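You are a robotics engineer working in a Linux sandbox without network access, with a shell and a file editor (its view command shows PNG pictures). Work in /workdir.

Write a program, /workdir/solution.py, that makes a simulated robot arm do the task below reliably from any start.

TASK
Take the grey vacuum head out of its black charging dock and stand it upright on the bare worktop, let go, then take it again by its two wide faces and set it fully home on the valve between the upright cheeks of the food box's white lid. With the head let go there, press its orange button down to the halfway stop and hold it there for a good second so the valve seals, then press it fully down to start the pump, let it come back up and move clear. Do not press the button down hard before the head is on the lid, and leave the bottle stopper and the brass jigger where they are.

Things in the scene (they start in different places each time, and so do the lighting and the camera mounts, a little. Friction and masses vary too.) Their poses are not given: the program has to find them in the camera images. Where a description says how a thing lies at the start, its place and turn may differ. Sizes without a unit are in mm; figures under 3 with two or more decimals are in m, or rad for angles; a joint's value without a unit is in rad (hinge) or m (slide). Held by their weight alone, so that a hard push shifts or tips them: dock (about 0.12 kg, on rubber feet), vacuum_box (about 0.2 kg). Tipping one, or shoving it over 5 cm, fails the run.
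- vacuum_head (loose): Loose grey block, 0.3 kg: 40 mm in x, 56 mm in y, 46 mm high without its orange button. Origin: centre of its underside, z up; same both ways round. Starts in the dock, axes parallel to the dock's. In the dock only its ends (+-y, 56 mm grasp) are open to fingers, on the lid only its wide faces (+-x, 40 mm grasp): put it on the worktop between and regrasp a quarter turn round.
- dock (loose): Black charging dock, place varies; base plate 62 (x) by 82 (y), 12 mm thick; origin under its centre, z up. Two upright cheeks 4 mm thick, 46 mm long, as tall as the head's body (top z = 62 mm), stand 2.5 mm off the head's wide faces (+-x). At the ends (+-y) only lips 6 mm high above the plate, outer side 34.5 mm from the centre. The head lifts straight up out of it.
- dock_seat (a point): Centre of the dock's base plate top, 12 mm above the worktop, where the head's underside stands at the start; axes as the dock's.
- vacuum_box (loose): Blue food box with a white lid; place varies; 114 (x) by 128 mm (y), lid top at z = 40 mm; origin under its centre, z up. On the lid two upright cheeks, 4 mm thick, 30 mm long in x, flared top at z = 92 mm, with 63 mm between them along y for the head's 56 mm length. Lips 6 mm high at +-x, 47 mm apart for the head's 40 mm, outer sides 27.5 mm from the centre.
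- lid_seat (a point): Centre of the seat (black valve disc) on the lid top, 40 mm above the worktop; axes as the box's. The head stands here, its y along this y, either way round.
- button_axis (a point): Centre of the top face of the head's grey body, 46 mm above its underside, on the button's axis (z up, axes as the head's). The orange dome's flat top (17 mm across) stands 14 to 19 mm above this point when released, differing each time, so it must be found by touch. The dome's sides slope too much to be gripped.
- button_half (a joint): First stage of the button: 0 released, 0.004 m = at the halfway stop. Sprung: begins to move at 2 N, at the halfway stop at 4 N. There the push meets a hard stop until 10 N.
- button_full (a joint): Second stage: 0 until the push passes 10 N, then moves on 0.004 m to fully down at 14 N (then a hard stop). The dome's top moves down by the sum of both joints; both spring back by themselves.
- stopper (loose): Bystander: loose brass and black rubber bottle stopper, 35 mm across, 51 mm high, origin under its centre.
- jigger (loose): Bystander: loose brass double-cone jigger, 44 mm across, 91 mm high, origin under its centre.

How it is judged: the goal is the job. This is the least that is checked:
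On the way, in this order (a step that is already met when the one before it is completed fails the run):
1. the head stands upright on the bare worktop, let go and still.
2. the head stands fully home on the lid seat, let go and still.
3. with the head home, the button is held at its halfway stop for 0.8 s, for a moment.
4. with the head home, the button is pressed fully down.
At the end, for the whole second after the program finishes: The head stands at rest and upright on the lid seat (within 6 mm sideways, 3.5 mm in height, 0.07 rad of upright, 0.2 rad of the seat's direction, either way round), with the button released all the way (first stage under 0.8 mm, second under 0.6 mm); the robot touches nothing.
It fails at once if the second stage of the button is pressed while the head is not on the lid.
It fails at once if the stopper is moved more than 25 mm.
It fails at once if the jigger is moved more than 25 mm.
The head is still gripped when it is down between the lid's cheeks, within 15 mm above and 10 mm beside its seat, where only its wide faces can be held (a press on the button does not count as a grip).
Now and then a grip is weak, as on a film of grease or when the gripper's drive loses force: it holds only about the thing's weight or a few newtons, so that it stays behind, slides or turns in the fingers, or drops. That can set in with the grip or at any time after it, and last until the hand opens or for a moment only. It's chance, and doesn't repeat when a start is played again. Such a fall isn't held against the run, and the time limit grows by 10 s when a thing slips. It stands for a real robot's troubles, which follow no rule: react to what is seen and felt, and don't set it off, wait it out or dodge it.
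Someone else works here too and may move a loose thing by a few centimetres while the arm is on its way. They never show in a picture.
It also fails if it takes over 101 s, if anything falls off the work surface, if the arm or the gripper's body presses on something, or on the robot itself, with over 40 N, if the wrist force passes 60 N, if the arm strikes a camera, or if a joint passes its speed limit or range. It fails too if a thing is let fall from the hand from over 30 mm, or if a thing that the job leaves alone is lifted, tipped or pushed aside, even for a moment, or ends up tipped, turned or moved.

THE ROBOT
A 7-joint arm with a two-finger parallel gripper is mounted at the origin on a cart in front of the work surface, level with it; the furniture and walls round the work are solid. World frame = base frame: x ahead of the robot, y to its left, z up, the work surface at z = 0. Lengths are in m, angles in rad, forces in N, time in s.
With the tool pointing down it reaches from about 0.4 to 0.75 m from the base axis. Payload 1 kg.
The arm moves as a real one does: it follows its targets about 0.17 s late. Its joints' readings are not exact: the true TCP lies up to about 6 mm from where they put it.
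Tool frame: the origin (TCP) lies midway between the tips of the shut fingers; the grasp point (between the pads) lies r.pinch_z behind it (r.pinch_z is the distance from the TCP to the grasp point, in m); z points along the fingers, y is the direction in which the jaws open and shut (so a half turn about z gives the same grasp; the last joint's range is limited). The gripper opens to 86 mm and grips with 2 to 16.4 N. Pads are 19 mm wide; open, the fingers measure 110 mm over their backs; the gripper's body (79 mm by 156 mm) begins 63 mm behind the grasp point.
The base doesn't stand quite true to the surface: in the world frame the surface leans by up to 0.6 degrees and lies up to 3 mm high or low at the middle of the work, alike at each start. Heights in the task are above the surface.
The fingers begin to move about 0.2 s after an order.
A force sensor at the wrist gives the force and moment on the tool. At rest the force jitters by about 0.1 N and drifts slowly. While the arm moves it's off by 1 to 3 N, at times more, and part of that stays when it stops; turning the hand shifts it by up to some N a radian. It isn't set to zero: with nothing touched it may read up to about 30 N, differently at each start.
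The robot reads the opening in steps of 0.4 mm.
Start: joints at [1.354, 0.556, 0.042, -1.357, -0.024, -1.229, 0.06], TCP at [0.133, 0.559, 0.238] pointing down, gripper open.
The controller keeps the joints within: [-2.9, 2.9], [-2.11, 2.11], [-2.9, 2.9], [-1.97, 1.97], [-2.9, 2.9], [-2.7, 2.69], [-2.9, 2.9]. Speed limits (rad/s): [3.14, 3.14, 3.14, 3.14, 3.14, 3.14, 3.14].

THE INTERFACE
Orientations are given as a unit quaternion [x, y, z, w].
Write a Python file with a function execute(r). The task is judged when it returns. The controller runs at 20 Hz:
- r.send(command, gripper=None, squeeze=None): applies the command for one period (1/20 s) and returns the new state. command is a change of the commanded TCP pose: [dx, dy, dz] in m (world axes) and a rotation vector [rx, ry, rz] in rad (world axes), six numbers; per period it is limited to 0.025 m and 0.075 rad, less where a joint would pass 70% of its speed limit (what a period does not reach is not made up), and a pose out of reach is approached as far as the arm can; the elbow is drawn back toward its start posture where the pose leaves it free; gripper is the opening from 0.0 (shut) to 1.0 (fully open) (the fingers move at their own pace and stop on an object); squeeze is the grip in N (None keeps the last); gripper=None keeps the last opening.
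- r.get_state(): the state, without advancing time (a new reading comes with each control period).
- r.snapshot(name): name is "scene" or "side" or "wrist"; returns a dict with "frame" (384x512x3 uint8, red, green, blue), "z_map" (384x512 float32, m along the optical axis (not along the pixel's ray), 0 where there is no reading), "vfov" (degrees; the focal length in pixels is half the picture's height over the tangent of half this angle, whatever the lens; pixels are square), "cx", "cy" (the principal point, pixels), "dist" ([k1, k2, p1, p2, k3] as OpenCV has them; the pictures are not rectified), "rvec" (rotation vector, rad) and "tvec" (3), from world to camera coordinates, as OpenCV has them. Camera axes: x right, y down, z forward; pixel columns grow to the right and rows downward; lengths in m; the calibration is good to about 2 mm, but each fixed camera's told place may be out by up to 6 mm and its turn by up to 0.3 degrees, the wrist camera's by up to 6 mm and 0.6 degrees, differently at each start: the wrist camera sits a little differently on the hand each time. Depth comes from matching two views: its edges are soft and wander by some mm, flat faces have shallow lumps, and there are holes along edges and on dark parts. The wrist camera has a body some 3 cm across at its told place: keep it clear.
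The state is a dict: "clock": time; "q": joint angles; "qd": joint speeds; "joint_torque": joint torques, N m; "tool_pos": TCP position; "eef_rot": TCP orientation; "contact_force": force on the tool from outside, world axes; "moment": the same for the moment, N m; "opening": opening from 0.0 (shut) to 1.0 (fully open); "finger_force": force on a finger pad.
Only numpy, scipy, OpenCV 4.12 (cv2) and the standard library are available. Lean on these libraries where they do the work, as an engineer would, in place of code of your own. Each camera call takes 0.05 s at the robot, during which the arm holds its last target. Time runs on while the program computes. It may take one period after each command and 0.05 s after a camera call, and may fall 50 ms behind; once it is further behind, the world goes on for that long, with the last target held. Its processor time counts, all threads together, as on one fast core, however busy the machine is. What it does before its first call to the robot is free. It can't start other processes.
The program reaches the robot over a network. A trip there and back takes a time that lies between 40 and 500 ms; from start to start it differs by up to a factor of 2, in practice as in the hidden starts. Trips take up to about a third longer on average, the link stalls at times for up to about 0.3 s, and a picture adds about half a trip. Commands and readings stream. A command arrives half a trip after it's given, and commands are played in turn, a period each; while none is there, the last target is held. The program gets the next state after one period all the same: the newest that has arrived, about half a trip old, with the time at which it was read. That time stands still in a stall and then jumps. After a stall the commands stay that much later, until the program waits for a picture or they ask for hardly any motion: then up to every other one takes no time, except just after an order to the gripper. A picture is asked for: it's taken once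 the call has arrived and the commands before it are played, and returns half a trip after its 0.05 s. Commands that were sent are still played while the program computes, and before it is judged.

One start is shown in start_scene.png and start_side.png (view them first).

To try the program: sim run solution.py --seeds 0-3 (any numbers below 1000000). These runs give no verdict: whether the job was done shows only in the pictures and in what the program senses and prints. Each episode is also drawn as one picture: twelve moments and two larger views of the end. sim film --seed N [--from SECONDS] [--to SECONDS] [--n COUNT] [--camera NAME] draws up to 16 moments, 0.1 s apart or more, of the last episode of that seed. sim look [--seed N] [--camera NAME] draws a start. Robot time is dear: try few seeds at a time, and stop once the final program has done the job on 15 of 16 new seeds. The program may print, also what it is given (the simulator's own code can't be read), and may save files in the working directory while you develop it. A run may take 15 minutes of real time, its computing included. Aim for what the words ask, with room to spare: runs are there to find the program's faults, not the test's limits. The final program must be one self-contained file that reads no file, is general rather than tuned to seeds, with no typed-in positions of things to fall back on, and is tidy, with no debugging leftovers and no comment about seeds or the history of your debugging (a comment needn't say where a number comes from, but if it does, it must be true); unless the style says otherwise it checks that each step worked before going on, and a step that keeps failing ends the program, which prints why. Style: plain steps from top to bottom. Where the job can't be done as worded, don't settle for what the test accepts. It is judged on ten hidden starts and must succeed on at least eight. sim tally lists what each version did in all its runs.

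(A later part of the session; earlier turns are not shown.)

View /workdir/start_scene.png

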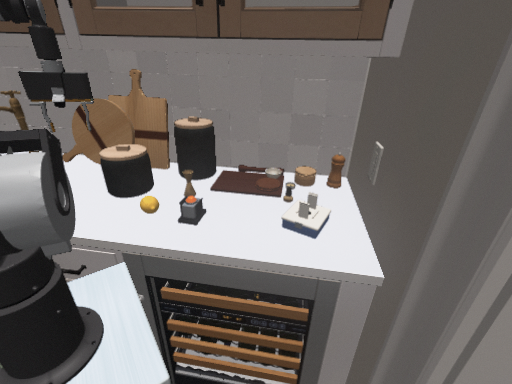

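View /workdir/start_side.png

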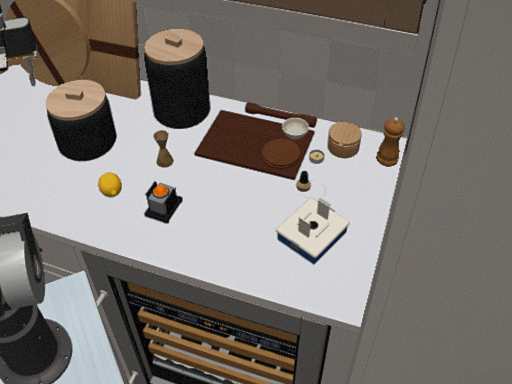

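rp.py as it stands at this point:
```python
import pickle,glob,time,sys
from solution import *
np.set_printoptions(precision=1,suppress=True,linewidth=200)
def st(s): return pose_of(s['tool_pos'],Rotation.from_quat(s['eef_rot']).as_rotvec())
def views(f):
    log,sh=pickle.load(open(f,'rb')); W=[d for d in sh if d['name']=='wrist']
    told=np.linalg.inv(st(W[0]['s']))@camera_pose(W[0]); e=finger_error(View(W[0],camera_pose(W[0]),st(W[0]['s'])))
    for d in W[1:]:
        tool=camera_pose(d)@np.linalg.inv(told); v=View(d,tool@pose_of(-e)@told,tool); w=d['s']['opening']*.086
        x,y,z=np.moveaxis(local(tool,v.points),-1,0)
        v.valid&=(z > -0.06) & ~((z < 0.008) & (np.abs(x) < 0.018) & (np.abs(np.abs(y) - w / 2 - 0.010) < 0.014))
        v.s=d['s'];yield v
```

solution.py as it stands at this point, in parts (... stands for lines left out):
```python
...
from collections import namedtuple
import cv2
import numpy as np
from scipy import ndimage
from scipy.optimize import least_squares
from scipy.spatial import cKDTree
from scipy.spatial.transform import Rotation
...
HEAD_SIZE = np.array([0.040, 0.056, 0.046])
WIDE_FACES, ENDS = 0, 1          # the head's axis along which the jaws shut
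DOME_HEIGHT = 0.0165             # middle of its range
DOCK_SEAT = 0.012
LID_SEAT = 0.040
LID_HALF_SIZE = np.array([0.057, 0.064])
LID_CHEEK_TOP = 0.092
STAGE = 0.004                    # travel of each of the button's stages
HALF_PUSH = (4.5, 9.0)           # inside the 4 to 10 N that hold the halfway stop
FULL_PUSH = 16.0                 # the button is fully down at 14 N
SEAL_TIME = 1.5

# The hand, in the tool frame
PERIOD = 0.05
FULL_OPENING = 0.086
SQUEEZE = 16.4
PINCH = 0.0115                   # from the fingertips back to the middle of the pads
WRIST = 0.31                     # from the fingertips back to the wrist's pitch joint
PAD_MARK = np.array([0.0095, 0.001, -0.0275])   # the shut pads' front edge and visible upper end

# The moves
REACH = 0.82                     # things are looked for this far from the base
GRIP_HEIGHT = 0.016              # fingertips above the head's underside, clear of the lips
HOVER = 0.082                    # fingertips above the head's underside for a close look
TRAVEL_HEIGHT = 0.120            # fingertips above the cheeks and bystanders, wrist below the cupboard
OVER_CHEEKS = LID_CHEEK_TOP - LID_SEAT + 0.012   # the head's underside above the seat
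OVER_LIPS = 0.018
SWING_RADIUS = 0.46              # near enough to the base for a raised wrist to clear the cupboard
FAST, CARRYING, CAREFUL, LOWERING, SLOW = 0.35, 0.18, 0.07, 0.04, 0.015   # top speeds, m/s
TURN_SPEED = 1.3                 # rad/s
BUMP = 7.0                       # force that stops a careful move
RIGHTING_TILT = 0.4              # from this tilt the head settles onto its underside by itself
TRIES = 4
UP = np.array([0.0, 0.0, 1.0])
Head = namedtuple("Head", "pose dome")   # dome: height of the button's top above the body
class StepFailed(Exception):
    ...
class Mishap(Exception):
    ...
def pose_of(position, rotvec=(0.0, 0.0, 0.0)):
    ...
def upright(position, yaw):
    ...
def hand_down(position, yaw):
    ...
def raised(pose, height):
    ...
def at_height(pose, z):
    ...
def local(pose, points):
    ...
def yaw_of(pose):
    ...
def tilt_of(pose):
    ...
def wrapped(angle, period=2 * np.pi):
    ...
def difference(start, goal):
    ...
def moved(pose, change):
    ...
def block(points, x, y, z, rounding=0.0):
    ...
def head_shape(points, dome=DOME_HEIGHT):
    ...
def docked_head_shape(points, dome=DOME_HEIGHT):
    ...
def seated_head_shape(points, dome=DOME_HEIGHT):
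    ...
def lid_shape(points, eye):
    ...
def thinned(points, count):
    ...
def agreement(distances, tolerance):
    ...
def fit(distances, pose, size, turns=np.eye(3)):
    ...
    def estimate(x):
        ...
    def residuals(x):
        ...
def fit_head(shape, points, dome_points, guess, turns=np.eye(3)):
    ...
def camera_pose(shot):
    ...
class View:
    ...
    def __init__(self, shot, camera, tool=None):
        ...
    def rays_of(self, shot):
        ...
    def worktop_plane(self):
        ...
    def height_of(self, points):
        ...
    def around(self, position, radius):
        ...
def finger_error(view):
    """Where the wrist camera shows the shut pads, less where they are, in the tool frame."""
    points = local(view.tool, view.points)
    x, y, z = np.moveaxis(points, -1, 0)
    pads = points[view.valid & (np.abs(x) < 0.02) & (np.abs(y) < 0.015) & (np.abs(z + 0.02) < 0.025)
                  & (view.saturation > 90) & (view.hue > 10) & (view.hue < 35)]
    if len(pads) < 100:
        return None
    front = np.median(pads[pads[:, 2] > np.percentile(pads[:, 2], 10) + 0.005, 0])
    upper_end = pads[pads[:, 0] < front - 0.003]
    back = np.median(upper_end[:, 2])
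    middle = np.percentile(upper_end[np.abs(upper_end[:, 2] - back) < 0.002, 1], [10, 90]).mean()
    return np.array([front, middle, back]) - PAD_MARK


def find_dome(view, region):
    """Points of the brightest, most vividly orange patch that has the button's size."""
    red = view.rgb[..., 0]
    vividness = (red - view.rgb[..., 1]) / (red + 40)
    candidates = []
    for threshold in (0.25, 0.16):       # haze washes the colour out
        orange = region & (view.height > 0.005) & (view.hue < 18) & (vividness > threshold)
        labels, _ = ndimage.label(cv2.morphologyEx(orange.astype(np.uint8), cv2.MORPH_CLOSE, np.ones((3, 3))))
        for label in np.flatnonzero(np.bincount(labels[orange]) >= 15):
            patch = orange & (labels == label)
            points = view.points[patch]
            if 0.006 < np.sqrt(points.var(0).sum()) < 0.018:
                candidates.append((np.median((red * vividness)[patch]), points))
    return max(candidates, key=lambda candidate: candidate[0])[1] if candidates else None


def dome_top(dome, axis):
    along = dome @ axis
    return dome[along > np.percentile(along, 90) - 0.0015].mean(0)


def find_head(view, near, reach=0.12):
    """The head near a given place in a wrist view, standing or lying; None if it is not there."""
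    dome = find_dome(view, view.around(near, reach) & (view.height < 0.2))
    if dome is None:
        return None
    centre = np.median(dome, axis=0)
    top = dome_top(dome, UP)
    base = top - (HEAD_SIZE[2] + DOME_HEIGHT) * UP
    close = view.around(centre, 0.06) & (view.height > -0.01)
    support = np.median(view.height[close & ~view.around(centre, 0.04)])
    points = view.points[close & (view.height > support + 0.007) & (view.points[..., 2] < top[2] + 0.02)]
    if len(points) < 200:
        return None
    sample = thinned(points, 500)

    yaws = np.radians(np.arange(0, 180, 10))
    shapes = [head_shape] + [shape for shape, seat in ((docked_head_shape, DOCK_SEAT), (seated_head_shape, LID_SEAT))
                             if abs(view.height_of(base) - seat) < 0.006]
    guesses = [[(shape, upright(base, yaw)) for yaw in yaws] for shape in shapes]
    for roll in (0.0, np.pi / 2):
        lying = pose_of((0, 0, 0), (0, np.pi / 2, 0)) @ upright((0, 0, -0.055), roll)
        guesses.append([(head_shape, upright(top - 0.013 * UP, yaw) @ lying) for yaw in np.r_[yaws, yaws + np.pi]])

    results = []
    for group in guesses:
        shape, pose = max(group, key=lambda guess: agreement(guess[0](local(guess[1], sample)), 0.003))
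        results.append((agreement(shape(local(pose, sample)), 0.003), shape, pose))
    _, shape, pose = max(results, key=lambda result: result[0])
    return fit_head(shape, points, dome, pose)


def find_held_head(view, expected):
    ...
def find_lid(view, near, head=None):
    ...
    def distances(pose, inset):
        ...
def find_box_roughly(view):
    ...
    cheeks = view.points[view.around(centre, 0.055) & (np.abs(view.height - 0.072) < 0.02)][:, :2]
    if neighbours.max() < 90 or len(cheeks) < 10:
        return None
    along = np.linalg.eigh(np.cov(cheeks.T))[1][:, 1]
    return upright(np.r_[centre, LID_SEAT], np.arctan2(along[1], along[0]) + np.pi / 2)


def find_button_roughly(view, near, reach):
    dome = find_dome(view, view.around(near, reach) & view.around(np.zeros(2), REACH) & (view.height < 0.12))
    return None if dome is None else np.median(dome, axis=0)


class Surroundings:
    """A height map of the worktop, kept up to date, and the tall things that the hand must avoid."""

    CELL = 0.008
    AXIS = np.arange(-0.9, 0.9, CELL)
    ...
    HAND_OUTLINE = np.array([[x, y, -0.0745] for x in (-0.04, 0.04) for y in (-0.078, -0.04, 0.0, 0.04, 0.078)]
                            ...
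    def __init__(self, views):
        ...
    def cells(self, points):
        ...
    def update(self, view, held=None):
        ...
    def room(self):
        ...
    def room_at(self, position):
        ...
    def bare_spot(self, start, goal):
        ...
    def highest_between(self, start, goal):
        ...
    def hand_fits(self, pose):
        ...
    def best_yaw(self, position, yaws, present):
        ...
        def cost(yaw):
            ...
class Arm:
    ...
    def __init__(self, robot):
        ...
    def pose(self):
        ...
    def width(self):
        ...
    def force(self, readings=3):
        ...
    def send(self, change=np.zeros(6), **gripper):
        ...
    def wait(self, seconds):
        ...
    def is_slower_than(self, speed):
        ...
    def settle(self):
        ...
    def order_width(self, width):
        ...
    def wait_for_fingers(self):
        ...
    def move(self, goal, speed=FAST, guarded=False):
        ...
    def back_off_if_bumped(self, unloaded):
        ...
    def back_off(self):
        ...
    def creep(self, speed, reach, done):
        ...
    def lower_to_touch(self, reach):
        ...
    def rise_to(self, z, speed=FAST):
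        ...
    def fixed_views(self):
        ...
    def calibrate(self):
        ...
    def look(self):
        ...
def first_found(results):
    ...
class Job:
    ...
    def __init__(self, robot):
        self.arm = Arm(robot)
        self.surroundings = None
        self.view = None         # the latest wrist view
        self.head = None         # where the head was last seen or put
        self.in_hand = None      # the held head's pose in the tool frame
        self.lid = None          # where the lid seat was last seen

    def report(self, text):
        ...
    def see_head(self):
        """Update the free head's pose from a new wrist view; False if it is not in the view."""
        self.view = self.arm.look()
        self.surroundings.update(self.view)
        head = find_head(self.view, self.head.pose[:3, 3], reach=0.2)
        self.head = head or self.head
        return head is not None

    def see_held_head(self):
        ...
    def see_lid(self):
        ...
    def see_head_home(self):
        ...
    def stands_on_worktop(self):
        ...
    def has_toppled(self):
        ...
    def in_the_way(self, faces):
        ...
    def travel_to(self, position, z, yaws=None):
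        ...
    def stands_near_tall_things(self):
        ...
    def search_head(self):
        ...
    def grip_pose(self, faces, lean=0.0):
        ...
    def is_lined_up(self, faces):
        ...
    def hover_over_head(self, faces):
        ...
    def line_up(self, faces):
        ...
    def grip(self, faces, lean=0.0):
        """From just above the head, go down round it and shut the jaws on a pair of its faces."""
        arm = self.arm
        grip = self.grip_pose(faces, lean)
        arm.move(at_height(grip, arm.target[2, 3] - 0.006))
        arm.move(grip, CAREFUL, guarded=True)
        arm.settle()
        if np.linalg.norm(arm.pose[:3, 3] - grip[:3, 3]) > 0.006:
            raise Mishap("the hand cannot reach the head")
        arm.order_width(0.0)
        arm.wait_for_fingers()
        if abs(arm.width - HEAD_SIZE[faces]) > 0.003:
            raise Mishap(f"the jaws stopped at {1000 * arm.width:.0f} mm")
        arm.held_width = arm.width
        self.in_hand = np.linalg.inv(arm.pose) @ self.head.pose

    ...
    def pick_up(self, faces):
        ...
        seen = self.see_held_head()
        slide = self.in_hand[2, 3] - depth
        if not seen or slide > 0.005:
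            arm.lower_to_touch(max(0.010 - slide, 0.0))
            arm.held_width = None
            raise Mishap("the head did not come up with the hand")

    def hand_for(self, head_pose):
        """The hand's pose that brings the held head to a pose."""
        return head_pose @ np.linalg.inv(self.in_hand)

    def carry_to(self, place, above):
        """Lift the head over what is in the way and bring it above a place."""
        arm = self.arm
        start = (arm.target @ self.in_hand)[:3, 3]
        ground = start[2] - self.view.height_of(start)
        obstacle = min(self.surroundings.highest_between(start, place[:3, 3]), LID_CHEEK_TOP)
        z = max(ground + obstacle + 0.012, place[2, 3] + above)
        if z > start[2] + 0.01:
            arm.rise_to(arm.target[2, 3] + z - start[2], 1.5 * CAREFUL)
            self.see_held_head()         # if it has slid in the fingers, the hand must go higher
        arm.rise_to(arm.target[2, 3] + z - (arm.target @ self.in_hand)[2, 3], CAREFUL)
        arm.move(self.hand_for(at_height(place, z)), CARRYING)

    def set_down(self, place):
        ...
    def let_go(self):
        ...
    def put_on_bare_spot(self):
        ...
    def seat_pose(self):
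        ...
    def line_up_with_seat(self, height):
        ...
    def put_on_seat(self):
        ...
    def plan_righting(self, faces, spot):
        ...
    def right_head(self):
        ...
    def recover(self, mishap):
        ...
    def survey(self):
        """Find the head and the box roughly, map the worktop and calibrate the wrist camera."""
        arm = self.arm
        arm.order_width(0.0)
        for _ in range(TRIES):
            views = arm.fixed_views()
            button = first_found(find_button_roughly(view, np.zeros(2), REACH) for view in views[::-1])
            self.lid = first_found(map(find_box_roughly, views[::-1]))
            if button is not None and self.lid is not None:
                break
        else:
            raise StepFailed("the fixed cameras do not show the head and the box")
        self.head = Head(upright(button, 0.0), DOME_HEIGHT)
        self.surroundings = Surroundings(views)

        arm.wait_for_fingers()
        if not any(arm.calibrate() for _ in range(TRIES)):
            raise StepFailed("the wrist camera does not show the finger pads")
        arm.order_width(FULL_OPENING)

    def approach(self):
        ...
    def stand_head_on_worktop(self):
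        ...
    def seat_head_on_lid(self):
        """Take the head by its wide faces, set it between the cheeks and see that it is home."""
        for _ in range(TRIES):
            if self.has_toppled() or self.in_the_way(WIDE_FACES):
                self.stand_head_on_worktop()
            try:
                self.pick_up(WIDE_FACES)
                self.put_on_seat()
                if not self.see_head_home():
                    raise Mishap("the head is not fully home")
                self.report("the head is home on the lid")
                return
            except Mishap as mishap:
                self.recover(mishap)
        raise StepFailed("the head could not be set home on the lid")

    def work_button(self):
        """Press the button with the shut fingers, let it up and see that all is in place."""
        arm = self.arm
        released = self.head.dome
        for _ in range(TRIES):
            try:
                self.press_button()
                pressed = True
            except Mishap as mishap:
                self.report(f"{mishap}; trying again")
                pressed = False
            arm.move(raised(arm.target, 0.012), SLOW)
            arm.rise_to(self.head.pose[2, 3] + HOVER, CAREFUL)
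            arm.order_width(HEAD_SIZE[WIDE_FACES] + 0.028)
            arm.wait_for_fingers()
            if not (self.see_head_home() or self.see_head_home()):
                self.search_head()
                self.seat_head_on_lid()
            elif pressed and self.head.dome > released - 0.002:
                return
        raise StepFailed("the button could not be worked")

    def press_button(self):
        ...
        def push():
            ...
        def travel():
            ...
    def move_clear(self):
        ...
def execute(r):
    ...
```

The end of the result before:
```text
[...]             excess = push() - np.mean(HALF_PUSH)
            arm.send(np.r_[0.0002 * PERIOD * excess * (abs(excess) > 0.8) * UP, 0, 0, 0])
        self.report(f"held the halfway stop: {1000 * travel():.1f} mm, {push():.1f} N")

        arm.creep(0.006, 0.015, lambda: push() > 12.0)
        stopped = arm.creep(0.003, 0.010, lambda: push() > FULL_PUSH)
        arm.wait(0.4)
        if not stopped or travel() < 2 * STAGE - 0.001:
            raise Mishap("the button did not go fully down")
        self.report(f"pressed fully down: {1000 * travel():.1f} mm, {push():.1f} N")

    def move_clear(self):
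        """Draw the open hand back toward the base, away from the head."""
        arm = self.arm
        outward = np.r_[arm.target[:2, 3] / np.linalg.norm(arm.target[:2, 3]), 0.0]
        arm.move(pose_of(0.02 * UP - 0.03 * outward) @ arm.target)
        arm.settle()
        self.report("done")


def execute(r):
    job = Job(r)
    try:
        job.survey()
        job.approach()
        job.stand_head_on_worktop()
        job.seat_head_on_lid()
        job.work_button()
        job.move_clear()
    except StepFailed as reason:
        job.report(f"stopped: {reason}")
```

```bash
cd /workdir; cat > t6.py <<'E'
from rp import *
seen=set()
for f in sorted(glob.glob('logs/*')):
    log,sh=pickle.load(open(f,'rb')); W=[d for d in sh if d['name']=='wrist']; d=W[0]
    k=round(d['s']['contact_force'][2]/1.5),round(sh[0]['tvec'][0],4)
    if k[1] in seen: continue
    seen.add(k[1])
    v=View(d,camera_pose(d),st(d['s'])); e=finger_error(v); x,y,z=np.moveaxis(local(v.tool,v.points)-e,-1,0)
    pad=v.valid&(abs(y-.001)<.002)&(abs(x)<.012)&(z>-.03)&(z<-.004); fin=v.valid&(abs(y-.001)>.005)&(abs(y)<.015)&(abs(x)<.012)&(z>-.045)&(z<0)
    o=['pad sat',np.percentile(v.saturation[pad],[10,50]),'hue',np.percentile(v.hue[pad],[10,90]),'finger sat',np.percentile(v.saturation[fin],[50,98])]
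    hs=[];vs=[]
    for w in views(f):
        dm=find_dome(w,w.around(w.tool[:3,3],.1))
        if dm is None: continue
        m=w.around(np.median(dm,0),.011)&(w.points[...,2]>np.median(dm[:,2])-.004); hs.append(np.percentile(w.hue[m],80)); vs.append(np.percentile(((w.rgb[...,0]-w.rgb[...,1])/(w.rgb[...,0]+40))[m],20))
    print(*o,'dome hue',max(hs),'viv %.2f'%min(vs))
E
python3 t6.py
```

```text
pad sat [144. 205.] hue [17. 20.] finger sat [16. 36.] dome hue 14.0 viv 0.38
pad sat [130. 189.] hue [16. 19.] finger sat [17. 36.] dome hue 13.0 viv 0.35
pad sat [181. 210.] hue [17. 20.] finger sat [ 9. 22.] dome hue 13.0 viv 0.39
pad sat [150.2 203. ] hue [16. 20.] finger sat [17.  34.4] dome hue 15.0 viv 0.34
pad sat [107. 179.] hue [15. 18.] finger sat [10. 25.] dome hue 14.0 viv 0.33
pad sat [165.2 205. ] hue [17. 20.] finger sat [14. 36.] dome hue 13.0 viv 0.40
pad sat [191. 211.] hue [17. 19.] finger sat [19. 38.] dome hue 16.0 viv 0.33
pad sat [186.  207.5] hue [17. 20.] finger sat [16. 40.] dome hue 17.0 viv 0.28
pad sat [ 74. 161.] hue [14. 18.] finger sat [10. 25.] dome hue 15.0 viv 0.30
pad sat [188. 209.] hue [17. 19.] finger sat [ 7. 15.] dome hue 13.0 viv 0.40
pad sat [186. 210.] hue [17. 20.] finger sat [18. 39.] dome hue 13.0 viv 0.39
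pad sat [177. 204.] hue [17. 20.] finger sat [20. 44.] dome hue 16.0 viv 0.32
pad sat [110. 173.] hue [16. 19.] finger sat [11. 27.] dome hue 14.0 viv 0.35
pad sat [ 90. 158.] hue [15. 18.] finger sat [17.  37.1] dome hue 13.0 viv 0.30
pad sat [ 94. 176.] hue [15. 18.] finger sat [11. 27.] dome hue 17.0 viv 0.24
pad sat [ 67. 163.] hue [14. 18.] finger sat [11. 27.] dome hue 13.0 viv 0.29
pad sat [184. 211.] hue [17. 19.] finger sat [21. 39.] dome hue 13.0 viv 0.22
```

```bash
cd /workdir; cat > t7.py <<'E'
from rp import *
out=[]
for f in sorted(glob.glob('logs/*'))[2:]:
    log,sh=pickle.load(open(f,'rb')); W=[d for d in sh if d['name']=='wrist']; d=W[0]
    e=finger_error(View(d,camera_pose(d),st(d['s']))); v=View(sh[1],camera_pose(sh[1]))
    try: b=find_button_roughly(v,np.zeros(2),REACH,.05)
    except TypeError: b=find_button_roughly(v,np.zeros(2),REACH)
    row=[*e,*b[:2]]
    for w in views(f):
        if w.s['finger_force']<1:
            h=find_head(w,w.tool[:3,3],.2); row+=[9,9,9] if h is None else list(h.pose[:3,3])
    out+=row
np.save(sys.argv[1],out)
E
OMP_NUM_THREADS=1 python3 t7.py before.npy
python3 - <<'E'
s=open('solution.py').read()
def rep(a,b):
    global s
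    assert a in s,a
    s=s.replace(a,b)
rep("(view.hue < 18)","(view.hue < 21)");rep("view.saturation > 90","view.saturation > 70")
rep("def find_head(view, near, reach=0.12):","def find_head(view, near, reach=0.2):");rep(", reach=0.2)\n        self.head",")\n        self.head")
rep('''def find_button_roughly(view, near, reach):
    dome = find_dome(view, view.around(near, reach) & view.around(np.zeros(2), REACH) & (view.height < 0.12))
''','''def find_button_roughly(view, near, reach, lowest=0.0):
    """The place of the button in a fixed camera's view; None if it is not seen."""
    region = view.around(near, reach) & view.around(np.zeros(2), REACH)
    dome = find_dome(view, region & (view.height > lowest) & (view.height < 0.12))
''')
rep("find_button_roughly(view, np.zeros(2), REACH) for","find_button_roughly(view, np.zeros(2), REACH, HEAD_SIZE[2]) for")
rep('''    back = np.median(upper_end[:, 2])
''','''    if len(upper_end) < 30:
        return None
    back = np.median(upper_end[:, 2])
''')
rep('''            self.see_held_head()         # if it has slid in the fingers, the hand must go higher
''','''            self.check_lift()
''')
rep('''    def hand_for(''','''    def check_lift(self):
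        """See how the lifted head hangs; if it has slid while over its place on the worktop, put it back."""
        depth = self.in_hand[2, 3]
        self.see_held_head()
        below = self.taken_from[:3, 3]
        over_worktop = np.linalg.norm(self.head.pose[:2, 3] - below[:2]) < 0.01 and self.view.height_of(below) < 0.005
        if self.in_hand[2, 3] - depth > 0.005 and over_worktop:
            self.set_down(self.taken_from)
            raise Mishap("the head slid in the fingers")

    def hand_for(''')
rep("        self.in_hand = np.linalg.inv(arm.pose) @ self.head.pose\n","        self.taken_from = self.head.pose\n        self.in_hand = np.linalg.inv(arm.pose) @ self.head.pose\n")
rep("        self.in_hand = None ","        self.taken_from = None   # where the held head stood before\n        self.in_hand = None ")
rep('''            if not (self.see_head_home() or self.see_head_home()):
''','''            if not any(self.see_head_home() for _ in range(2)):
''')
rep('''                if not self.see_head_home():
                    raise Mishap''','''                if not any(self.see_head_home() for _ in range(2)):
                    raise Mishap''')
rep("# The hand, in the tool frame\nPERIOD = 0.05\n","# The robot; places on the hand are in the tool frame\nPERIOD = 0.05\n")
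open('solution.py','w').write(s)
E
OMP_NUM_THREADS=1 python3 t7.py after.npy; python3 -c "
import numpy as np;a,b=np.load('before.npy'),np.load('after.npy');print(len(a),np.sort(abs(a-b))[-8:],(a==9).sum(),(b==9).sum())"; sed -n 333,800p solution.py
```

```text
632 [9.12984481e-05 9.20295667e-05 9.78578137e-05 1.07080389e-04
 1.31581563e-04 2.05314011e-04 2.30152903e-04 2.37480653e-04] 12 12


def find_lid(view, near, head=None):
    """The pose of the lid seat near a given place in a wrist view; None if it is not there."""
    region = view.around(near, 0.18) & (view.height > 0.025) & (view.height < 0.082)
    if head is not None:
        region[region] = head_shape(local(head.pose, view.points[region]), head.dome) > 0.0025
    flat = region & (np.abs(view.height - LID_SEAT) < 0.004)
    labels, count = ndimage.label(cv2.morphologyEx(flat.astype(np.uint8), cv2.MORPH_CLOSE, np.ones((5, 5))))
    if count == 0:
        return None
    top = labels == np.bincount(labels[flat]).argmax()
    beside_worktop = cv2.dilate((view.valid & (view.height < 0.008)).astype(np.uint8), np.ones((13, 13))) > 0
    outline = view.points[top & flat & ~ndimage.binary_erosion(top) & beside_worktop]
    if len(outline) < 100:
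        return None
    top_points = view.points[top & flat]
    (x, y), _, angle = cv2.minAreaRect(top_points[:, :2].astype(np.float32))
    centre = np.array([x, y, np.median(top_points[:, 2])])
    standing = thinned(view.points[region & ~flat & view.around(centre, 0.055)], 600)
    points = np.vstack([standing, thinned(top_points, 400)])

    def distances(pose, inset):
        to_outline = (np.abs(local(pose, outline)[:, :2]) - LID_HALF_SIZE).max(1) + inset
        return np.r_[lid_shape(local(pose, points), local(pose, view.eye)), to_outline]

    guesses = [upright(centre, np.radians(angle + quarter)) @ pose_of((dx, dy, 0)) for quarter in (0, 90)
               for dx in np.arange(-0.012, 0.013, 0.004) for dy in np.arange(-0.028, 0.029, 0.004)]
    pose, inset = fit(distances, max(guesses, key=lambda guess: agreement(distances(guess, 0.001), 0.003)), 0.001)
    fitting = np.abs(distances(pose, inset)) < 0.002
    good = fitting[len(points):].mean() > 0.6 and fitting[:len(standing)].sum() > max(20, 0.4 * len(standing))
    return pose if good and abs(inset) < 0.004 and tilt_of(pose) < 0.06 else None


def find_box_roughly(view):
    """The lid seat in a fixed camera's view: the largest patch at the lid's height, and its cheeks."""
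    flat = view.points[view.around(np.zeros(2), REACH) & (np.abs(view.height - LID_SEAT) < 0.008)][:, :2]
    cells = np.unique(np.round(flat / 0.008), axis=0) * 0.008
    if len(cells) < 100:
        return None
    neighbours = cKDTree(cells).query_ball_point(cells, 0.055, return_length=True)
    centre = cells[neighbours.argmax()]
    for _ in range(3):
        centre = cells[np.linalg.norm(cells - centre, axis=1) < 0.085].mean(0)
    cheeks = view.points[view.around(centre, 0.055) & (np.abs(view.height - 0.072) < 0.02)][:, :2]
    if neighbours.max() < 90 or len(cheeks) < 10:
        return None
    along = np.linalg.eigh(np.cov(cheeks.T))[1][:, 1]
    return upright(np.r_[centre, LID_SEAT], np.arctan2(along[1], along[0]) + np.pi / 2)


def find_button_roughly(view, near, reach, lowest=0.0):
    """The place of the button in a fixed camera's view; None if it is not seen."""
    region = view.around(near, reach) & view.around(np.zeros(2), REACH)
    dome = find_dome(view, region & (view.height > lowest) & (view.height < 0.12))
    return None if dome is None else np.median(dome, axis=0)


class Surroundings:
    """A height map of the worktop, kept up to date, and the tall things that the hand must avoid."""

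    CELL = 0.008
    AXIS = np.arange(-0.9, 0.9, CELL)
    # The lower rim of the gripper's body and the far side of the wrist camera, in the tool frame
    HAND_OUTLINE = np.array([[x, y, -0.0745] for x in (-0.04, 0.04) for y in (-0.078, -0.04, 0.0, 0.04, 0.078)]
                            + [[0.095, -0.02, -0.135]])

    def __init__(self, views):
        self.places = np.dstack(np.meshgrid(self.AXIS, self.AXIS, indexing="ij")) + self.CELL / 2
        self.height = np.full(self.places.shape[:2], np.nan)
        for view in views:
            self.update(view)
        points = np.vstack([view.points[view.valid][::5] for view in views])
        points = points[np.linalg.norm(points[:, :2], axis=1) > 0.35]
        self.tall = cKDTree(points[(points[:, 2] > 0.11) & (points[:, 2] < 0.35), :2])
        self.overhead = cKDTree(points[(points[:, 2] > 0.35) & (points[:, 2] < 0.6), :2])

    def cells(self, points):
        indices = ((points[..., :2] - self.AXIS[0]) / self.CELL).astype(int)
        return tuple(np.clip(indices, 0, len(self.AXIS) - 1).T)

    def update(self, view, held=None):
        keep = view.valid & (view.height > -0.015) & (view.height < 0.11)
        points, heights = view.points[keep], view.height[keep]
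        if held is not None:
            apart = np.abs(local(held.pose, points) - 0.03 * UP).max(1) > 0.04
            points, heights = points[apart], heights[apart]
        seen = np.full_like(self.height, -np.inf)
        np.maximum.at(seen, self.cells(points), heights)
        self.height = np.where(np.isfinite(seen), seen, self.height)

    def room(self):
        """For every cell, the distance to the nearest thing, edge or unseen patch."""
        taken = ndimage.median_filter((~(self.height < 0.010)).astype(np.uint8), 3)
        return ndimage.distance_transform_edt(taken == 0) * self.CELL

    def room_at(self, position):
        return self.room()[self.cells(position)]

    def bare_spot(self, start, goal):
        """A spot with room for the open hand to turn, with little detour between two places."""
        room = self.room()
        radius = np.linalg.norm(self.places, axis=-1)
        usable = (room > 0.06) & (radius > 0.47) & (radius < 0.70)
        to_high_things = ndimage.distance_transform_edt(~(self.height > 0.075))[usable] * self.CELL
        places, room = self.places[usable], room[usable]
        if len(places) == 0:
            raise StepFailed("there is no bare spot on the worktop to stand the head on")
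        cost = (np.linalg.norm(places - start[:2], axis=1) + np.linalg.norm(places - goal[:2], axis=1)
                + 15 * np.maximum(0.095 - room, 0)
                + 15 * np.maximum(0.11 - to_high_things, 0)
                + 15 * np.maximum(0.13 - self.tall.query(places)[0], 0)
                + 5 * np.maximum(0.08 - self.overhead.query(places)[0], 0))
        return np.r_[places[cost.argmin()], 0.0]

    def highest_between(self, start, goal):
        line = np.linspace(start[:2], goal[:2], 30)
        beside = np.linalg.norm(self.places[:, :, None] - line[::3], axis=-1).min(-1) < 0.07
        return np.nanmax(self.height[beside], initial=0.0)

    def hand_fits(self, pose):
        """Whether a leaning hand is clear of everything, with the wrist within the arm's range."""
        outline = local(np.linalg.inv(pose), self.HAND_OUTLINE)
        below = ndimage.maximum_filter(np.nan_to_num(self.height), 5)[self.cells(outline)]
        wrist = pose[:3, 3] - WRIST * pose[:3, 2]
        return ((outline[:, 2] > below + 0.012).all() and self.tall.query(outline[:, :2])[0].min() > 0.02
                and self.tall.query(wrist[:2])[0] > 0.10 and 0.47 < np.linalg.norm(wrist[:2]) < 0.74
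                and abs(wrapped(yaw_of(pose) - np.arctan2(wrist[1], wrist[0]))) < 2.6)

    def best_yaw(self, position, yaws, present):
        """Of several hand yaws, one that keeps the hand clear, the last joint in range and the turn short."""
        bearing = np.arctan2(position[1], position[0])

        def cost(yaw):
            clearance = self.tall.query(local(np.linalg.inv(hand_down(position, yaw)), self.HAND_OUTLINE)[:, :2])[0].min()
            twist = abs(wrapped(yaw - bearing))
            turn = abs(wrapped(yaw - bearing) - wrapped(present - bearing))
            return 200 * max(0.03 - clearance, 0) + 15 * max(twist - 2.6, 0) + 0.5 * twist + 0.5 * turn

        return min(yaws, key=cost)


# ---------------------------------------------------------------- the arm

class Arm:
    """The robot, with the pose it was last told to reach and what its fingers should be holding."""

    def __init__(self, robot):
        self.robot = robot
        self.state = robot.get_state()
        self.recent = [self.state] * 3
        self.target = self.pose
        self.held_width = None
        self.moved_at = 0.0
        self.delay = 0.5
        self.told_mount = None   # the wrist camera in the tool frame, as told and as found
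        self.mount = None

    @property
    def pose(self):
        return pose_of(self.state["tool_pos"], Rotation.from_quat(self.state["eef_rot"]).as_rotvec())

    @property
    def width(self):
        return self.state["opening"] * FULL_OPENING

    def force(self, readings=3):
        return np.mean([state["contact_force"] for state in self.recent[-readings:]], axis=0)

    def send(self, change=np.zeros(6), **gripper):
        self.state = self.robot.send(change, **gripper)
        self.recent = self.recent[-20:] + [self.state]
        self.target = moved(self.target, change)
        if change.any() or gripper:
            self.moved_at = self.state["clock"]
        if self.held_width is not None and self.width < self.held_width - 0.005:
            self.held_width = None
            self.back_off()
            raise Mishap("the head slipped out of the fingers")

    def wait(self, seconds):
        """Hold still until that long after the last order is known to have reached the robot."""
        while self.state["clock"] < self.moved_at + self.delay + seconds:
            self.send()

    def is_slower_than(self, speed):
        before = self.recent[-3]
        elapsed = self.state["clock"] - before["clock"]
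        return np.linalg.norm(self.state["tool_pos"] - before["tool_pos"]) < speed * elapsed

    def settle(self):
        """Wait until the arm has come to rest, a little longer if that is not at its target."""
        self.wait(0.2)
        for periods in range(30):
            arrived = np.linalg.norm(self.state["tool_pos"] - self.target[:3, 3]) < 0.002
            if self.is_slower_than(0.006) and (arrived or periods >= 8):
                return
            self.send()

    def order_width(self, width):
        self.held_width = None
        self.send(gripper=min(width / FULL_OPENING, 1.0), squeeze=SQUEEZE)

    def wait_for_fingers(self):
        self.wait(0.35)
        for _ in range(40):
            before = self.recent[-3]
            if self.state["clock"] > before["clock"] and abs(self.state["opening"] - before["opening"]) < 0.006:
                return
            self.send()

    def move(self, goal, speed=FAST, guarded=False):
        """Go to a pose in a straight line; a guarded move backs off if it meets something."""
        change = difference(self.target, goal)
        if abs(change[5]) > np.pi / 2:
            # Turn the way round that does not carry the last joint through its limit.
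            bearing = np.arctan2(goal[1, 3], goal[0, 3])
            turn = wrapped(yaw_of(goal) - bearing) - wrapped(yaw_of(self.target) - bearing)
            if turn * change[5] < 0:
                change[3:] *= 1 - 2 * np.pi / np.linalg.norm(change[3:])
        distance, angle = np.linalg.norm(change[:3]), np.linalg.norm(change[3:])
        if distance < 1e-4 and angle < 1e-3:
            return
        seconds = max(1.35 * distance / speed, 1.35 * angle / TURN_SPEED, 2.6 * np.sqrt(distance), 0.15)
        count = int(np.ceil(seconds / PERIOD))
        phase = (np.arange(count) + 0.5) / count
        shares = np.minimum(np.minimum(phase, 1 - phase), 0.25)
        unloaded = self.force()
        for share in shares / shares.sum():
            self.send(share * change)
            if guarded:
                self.back_off_if_bumped(unloaded)
        while guarded and self.state["clock"] < self.moved_at + self.delay + 0.2:
            self.send()
            self.back_off_if_bumped(unloaded)

    def back_off_if_bumped(self, unloaded):
        if np.linalg.norm(self.force(2) - unloaded) > BUMP:
            self.back_off()
            raise Mishap("the hand met something on its way down")

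    def back_off(self):
        """Take back at once any way down that was ordered but not yet gone."""
        height = np.clip(self.pose[2, 3] + 0.004 - self.target[2, 3], 0.0, 0.04)
        for _ in range(2):
            self.send(np.r_[height / 2 * UP, 0, 0, 0])

    def creep(self, speed, reach, done):
        """Go slowly down until done(), pausing while no fresh readings come; False if reach runs out."""
        floor = self.target[2, 3] - reach
        while not done():
            if self.target[2, 3] < floor:
                return False
            fresh = self.state["clock"] > self.recent[-3]["clock"]
            self.send(np.r_[-speed * PERIOD * fresh * UP, 0, 0, 0])
        return True

    def lower_to_touch(self, reach):
        """Go down until what is held rests on something, but no further than reach."""
        self.settle()
        unloaded = self.force()[2]
        if self.creep(0.006, reach, lambda: self.force(2)[2] - unloaded > 2.5):
            self.move(at_height(self.target, self.pose[2, 3]))

    def rise_to(self, z, speed=FAST):
        if self.target[2, 3] < z:
            self.move(at_height(self.target, z), speed)

    def fixed_views(self):
        """The two fixed cameras' views, the better one last; the wait for them times the network."""
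        shots, times = [], [self.robot.get_state()["clock"]]
        for name in ("scene", "side"):
            shots.append(self.robot.snapshot(name))
            times.append(self.robot.get_state()["clock"])
        self.delay = np.clip(np.diff(times).mean(), 0.15, 0.7)
        return [View(shot, camera_pose(shot)) for shot in shots]

    def calibrate(self):
        """With the arm at rest and the fingers shut, find where the wrist camera really sits."""
        shot = self.robot.snapshot("wrist")
        self.state = self.robot.get_state()
        self.told_mount = np.linalg.inv(self.pose) @ camera_pose(shot)
        error = finger_error(View(shot, camera_pose(shot), self.pose))
        if error is None or np.abs(error).max() > 0.012:
            return False
        self.mount = pose_of(-error) @ self.told_mount
        return True

    def look(self):
        """A wrist view from rest, with the gripper's own points left out."""
        self.settle()
        shot = self.robot.snapshot("wrist")
        self.send()
        shortfall = np.linalg.norm(difference(self.target, self.pose) * [1, 1, 1, 0.1, 0.1, 0.1])
        if shortfall > 0.0008 and self.is_slower_than(0.003):
            self.target = self.pose      # what the arm could not reach is not made up
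        tool = camera_pose(shot) @ np.linalg.inv(self.told_mount)
        view = View(shot, tool @ self.mount, tool)
        x, y, z = np.moveaxis(local(tool, view.points), -1, 0)
        fingers = (z < 0.008) & (np.abs(x) < 0.018) & (np.abs(np.abs(y) - self.width / 2 - 0.010) < 0.014)
        view.valid &= (z > -0.06) & ~fingers
        return view


# ---------------------------------------------------------------- the steps

def first_found(results):
    return next((result for result in results if result is not None), None)


class Job:
    """What is known about the scene, and the things the arm does in it."""

    def __init__(self, robot):
        self.arm = Arm(robot)
        self.surroundings = None
        self.view = None         # the latest wrist view
        self.head = None         # where the head was last seen or put
        self.taken_from = None   # where the held head stood before
        self.in_hand = None      # the held head's pose in the tool frame
        self.lid = None          # where the lid seat was last seen

    def report(self, text):
        print(f"{self.arm.state['clock']:5.1f} s  {text}")

    # Seeing

    def see_head(self):
        """Update the free head's pose from a new wrist view; False if it is not in the view."""
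        self.view = self.arm.look()
        self.surroundings.update(self.view)
        head = find_head(self.view, self.head.pose[:3, 3])
        self.head = head or self.head
        return head is not None

    def see_held_head(self):
        """Update where the head sits in the hand from a new wrist view; False if it is not made out."""
        self.view = self.arm.look()
        expected = Head(self.view.tool @ self.in_hand, self.head.dome)
        head = find_held_head(self.view, expected)
        self.head = head or expected
        self.in_hand = np.linalg.inv(self.view.tool) @ self.head.pose
        self.surroundings.update(self.view, self.head)
        return head is not None

    def see_lid(self):
        """Update the lid's pose from the latest wrist view; False if it is not in the view."""
        lid = find_lid(self.view, self.lid[:3, 3], self.head)
        self.lid = first_found([lid, self.lid])
        return lid is not None

    def see_head_home(self):
        """Whether a new wrist view shows the head standing fully home on the lid."""
        if not self.see_head():
            return False
        self.see_lid()
        seen = np.linalg.inv(self.lid) @ self.head.pose
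        return (np.abs(seen[:2, 3]).max() < 0.005 and abs(seen[2, 3]) < 0.002
                and tilt_of(seen) < 0.05 and abs(wrapped(yaw_of(seen), np.pi)) < 0.15)

    def stands_on_worktop(self):
        return tilt_of(self.head.pose) < 0.08 and abs(self.view.height_of(self.head.pose[:3, 3])) < 0.005

    def has_toppled(self):
        return tilt_of(self.head.pose) > 0.7

    def in_the_way(self, faces):
        """How much the latest view shows where the fingers would go beside a pair of faces; 0 if free."""
        grip = self.grip_pose(faces)
        seen = local(grip, self.view.points[self.view.around(grip[:3, 3], 0.07)])
        gap = np.abs(seen[:, 1]) - HEAD_SIZE[faces] / 2
        blocked = (gap > 0.003) & (gap < 0.024) & (np.abs(seen[:, 0]) < 0.013) & (seen[:, 2] < 0.004) & (seen[:, 2] > -0.055)
        return blocked.sum() // 50

    # Moving the empty hand

    def travel_to(self, position, z, yaws=None):
        """Bring the hand over a place, pointing down, at the best of the given yaws."""
        arm = self.arm
        if yaws is None:
            yaws = yaw_of(arm.target) + np.radians(np.arange(0, 360, 15))
        goal = hand_down(np.r_[position[:2], z], self.surroundings.best_yaw(position, yaws, yaw_of(arm.target)))
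        if np.linalg.norm(arm.target[:2, 3] - position[:2]) > 0.04 or self.stands_near_tall_things():
            arm.rise_to(TRAVEL_HEIGHT)
            arm.move(at_height(goal, max(z, TRAVEL_HEIGHT)))
        arm.rise_to(z)
        arm.move(goal)

    def stands_near_tall_things(self):
        """Whether the fingers could brush something if the hand turned at its present height."""
        position = self.arm.target[:3, 3]
        return self.surroundings.highest_between(position, position) > position[2] - 0.006

    def search_head(self):
        """Look for the head where it was last, then the other way round, then with the fixed cameras."""
        place = self.head.pose[:3, 3]
        self.travel_to(place, TRAVEL_HEIGHT)
        if self.see_head():
            return
        self.travel_to(place, TRAVEL_HEIGHT, yaw_of(self.arm.target) + np.radians(np.arange(105, 256, 15)))
        if self.see_head():
            return
        button = first_found(find_button_roughly(view, place, 0.25) for view in self.arm.fixed_views()[::-1])
        if button is not None:
            self.head = Head(upright(button, 0.0), self.head.dome)
            self.travel_to(button, TRAVEL_HEIGHT)
            if self.see_head():
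                return
        raise StepFailed("the head is nowhere to be seen")

    def grip_pose(self, faces, lean=0.0):
        """The hand's pose for a pair of faces: pointing down, or leaning toward a toppled head's button."""
        pose = self.head.pose
        across = np.arctan2(pose[1, faces], pose[0, faces]) + np.pi / 2
        present = yaw_of(self.arm.target)
        pinch = pose[:3, 3] + (GRIP_HEIGHT + PINCH) * pose[:3, 2] + 0.004 * self.has_toppled() * UP
        hand = hand_down(pinch, present + wrapped(across - present, np.pi))
        hand = moved(hand, np.r_[0, 0, 0, lean * np.cross(UP, pose[:3, 2])])
        return hand @ pose_of((0, 0, PINCH))

    def is_lined_up(self, faces):
        """Whether the latest view was taken from just above the grip, and the hand is still there."""
        error = difference(self.view.tool, self.grip_pose(faces))
        unmoved = np.linalg.norm(self.view.tool[:3, 3] - self.arm.target[:3, 3]) < 0.004
        return unmoved and np.linalg.norm(error[:2]) < 0.008 and abs(error[2]) < HOVER and abs(error[5]) < 0.12

    def hover_over_head(self, faces):
        """Bring the jaws in line with a pair of faces, until a fresh view agrees."""
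        for _ in range(TRIES):
            grip = self.grip_pose(faces)
            self.travel_to(grip[:3, 3], grip[2, 3] + HOVER - GRIP_HEIGHT, yaw_of(grip) + np.array([0, np.pi]))
            if not self.see_head():
                raise Mishap("the head is not where it was")
            if self.is_lined_up(faces):
                return
        raise Mishap("the head does not stay in one place")

    def line_up(self, faces):
        self.arm.order_width(HEAD_SIZE[faces] + 0.028)
        if not self.is_lined_up(faces):
            self.hover_over_head(faces)

    def grip(self, faces, lean=0.0):
        """From just above the head, go down round it and shut the jaws on a pair of its faces."""
        arm = self.arm
        grip = self.grip_pose(faces, lean)
        arm.move(at_height(grip, arm.target[2, 3] - 0.006))
        arm.move(grip, CAREFUL, guarded=True)
        arm.settle()
        if np.linalg.norm(arm.pose[:3, 3] - grip[:3, 3]) > 0.006:
            raise Mishap("the hand cannot reach the head")
        arm.order_width(0.0)
        arm.wait_for_fingers()
        if abs(arm.width - HEAD_SIZE[faces]) > 0.003:
            raise Mishap(f"the jaws stopped at {1000 * arm.width:.0f} mm")
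        arm.held_width = arm.width
        self.taken_from = self.head.pose
        self.in_hand = np.linalg.inv(arm.pose) @ self.head.pose

    # Moving the head

    def pick_up(self, faces):
        """Grip the head by a pair of faces, lift it a little and see that it came along."""
        arm = self.arm
        self.line_up(faces)
        self.grip(faces)
        depth = self.in_hand[2, 3]
        arm.move(raised(arm.target, 0.010), SLOW)
```

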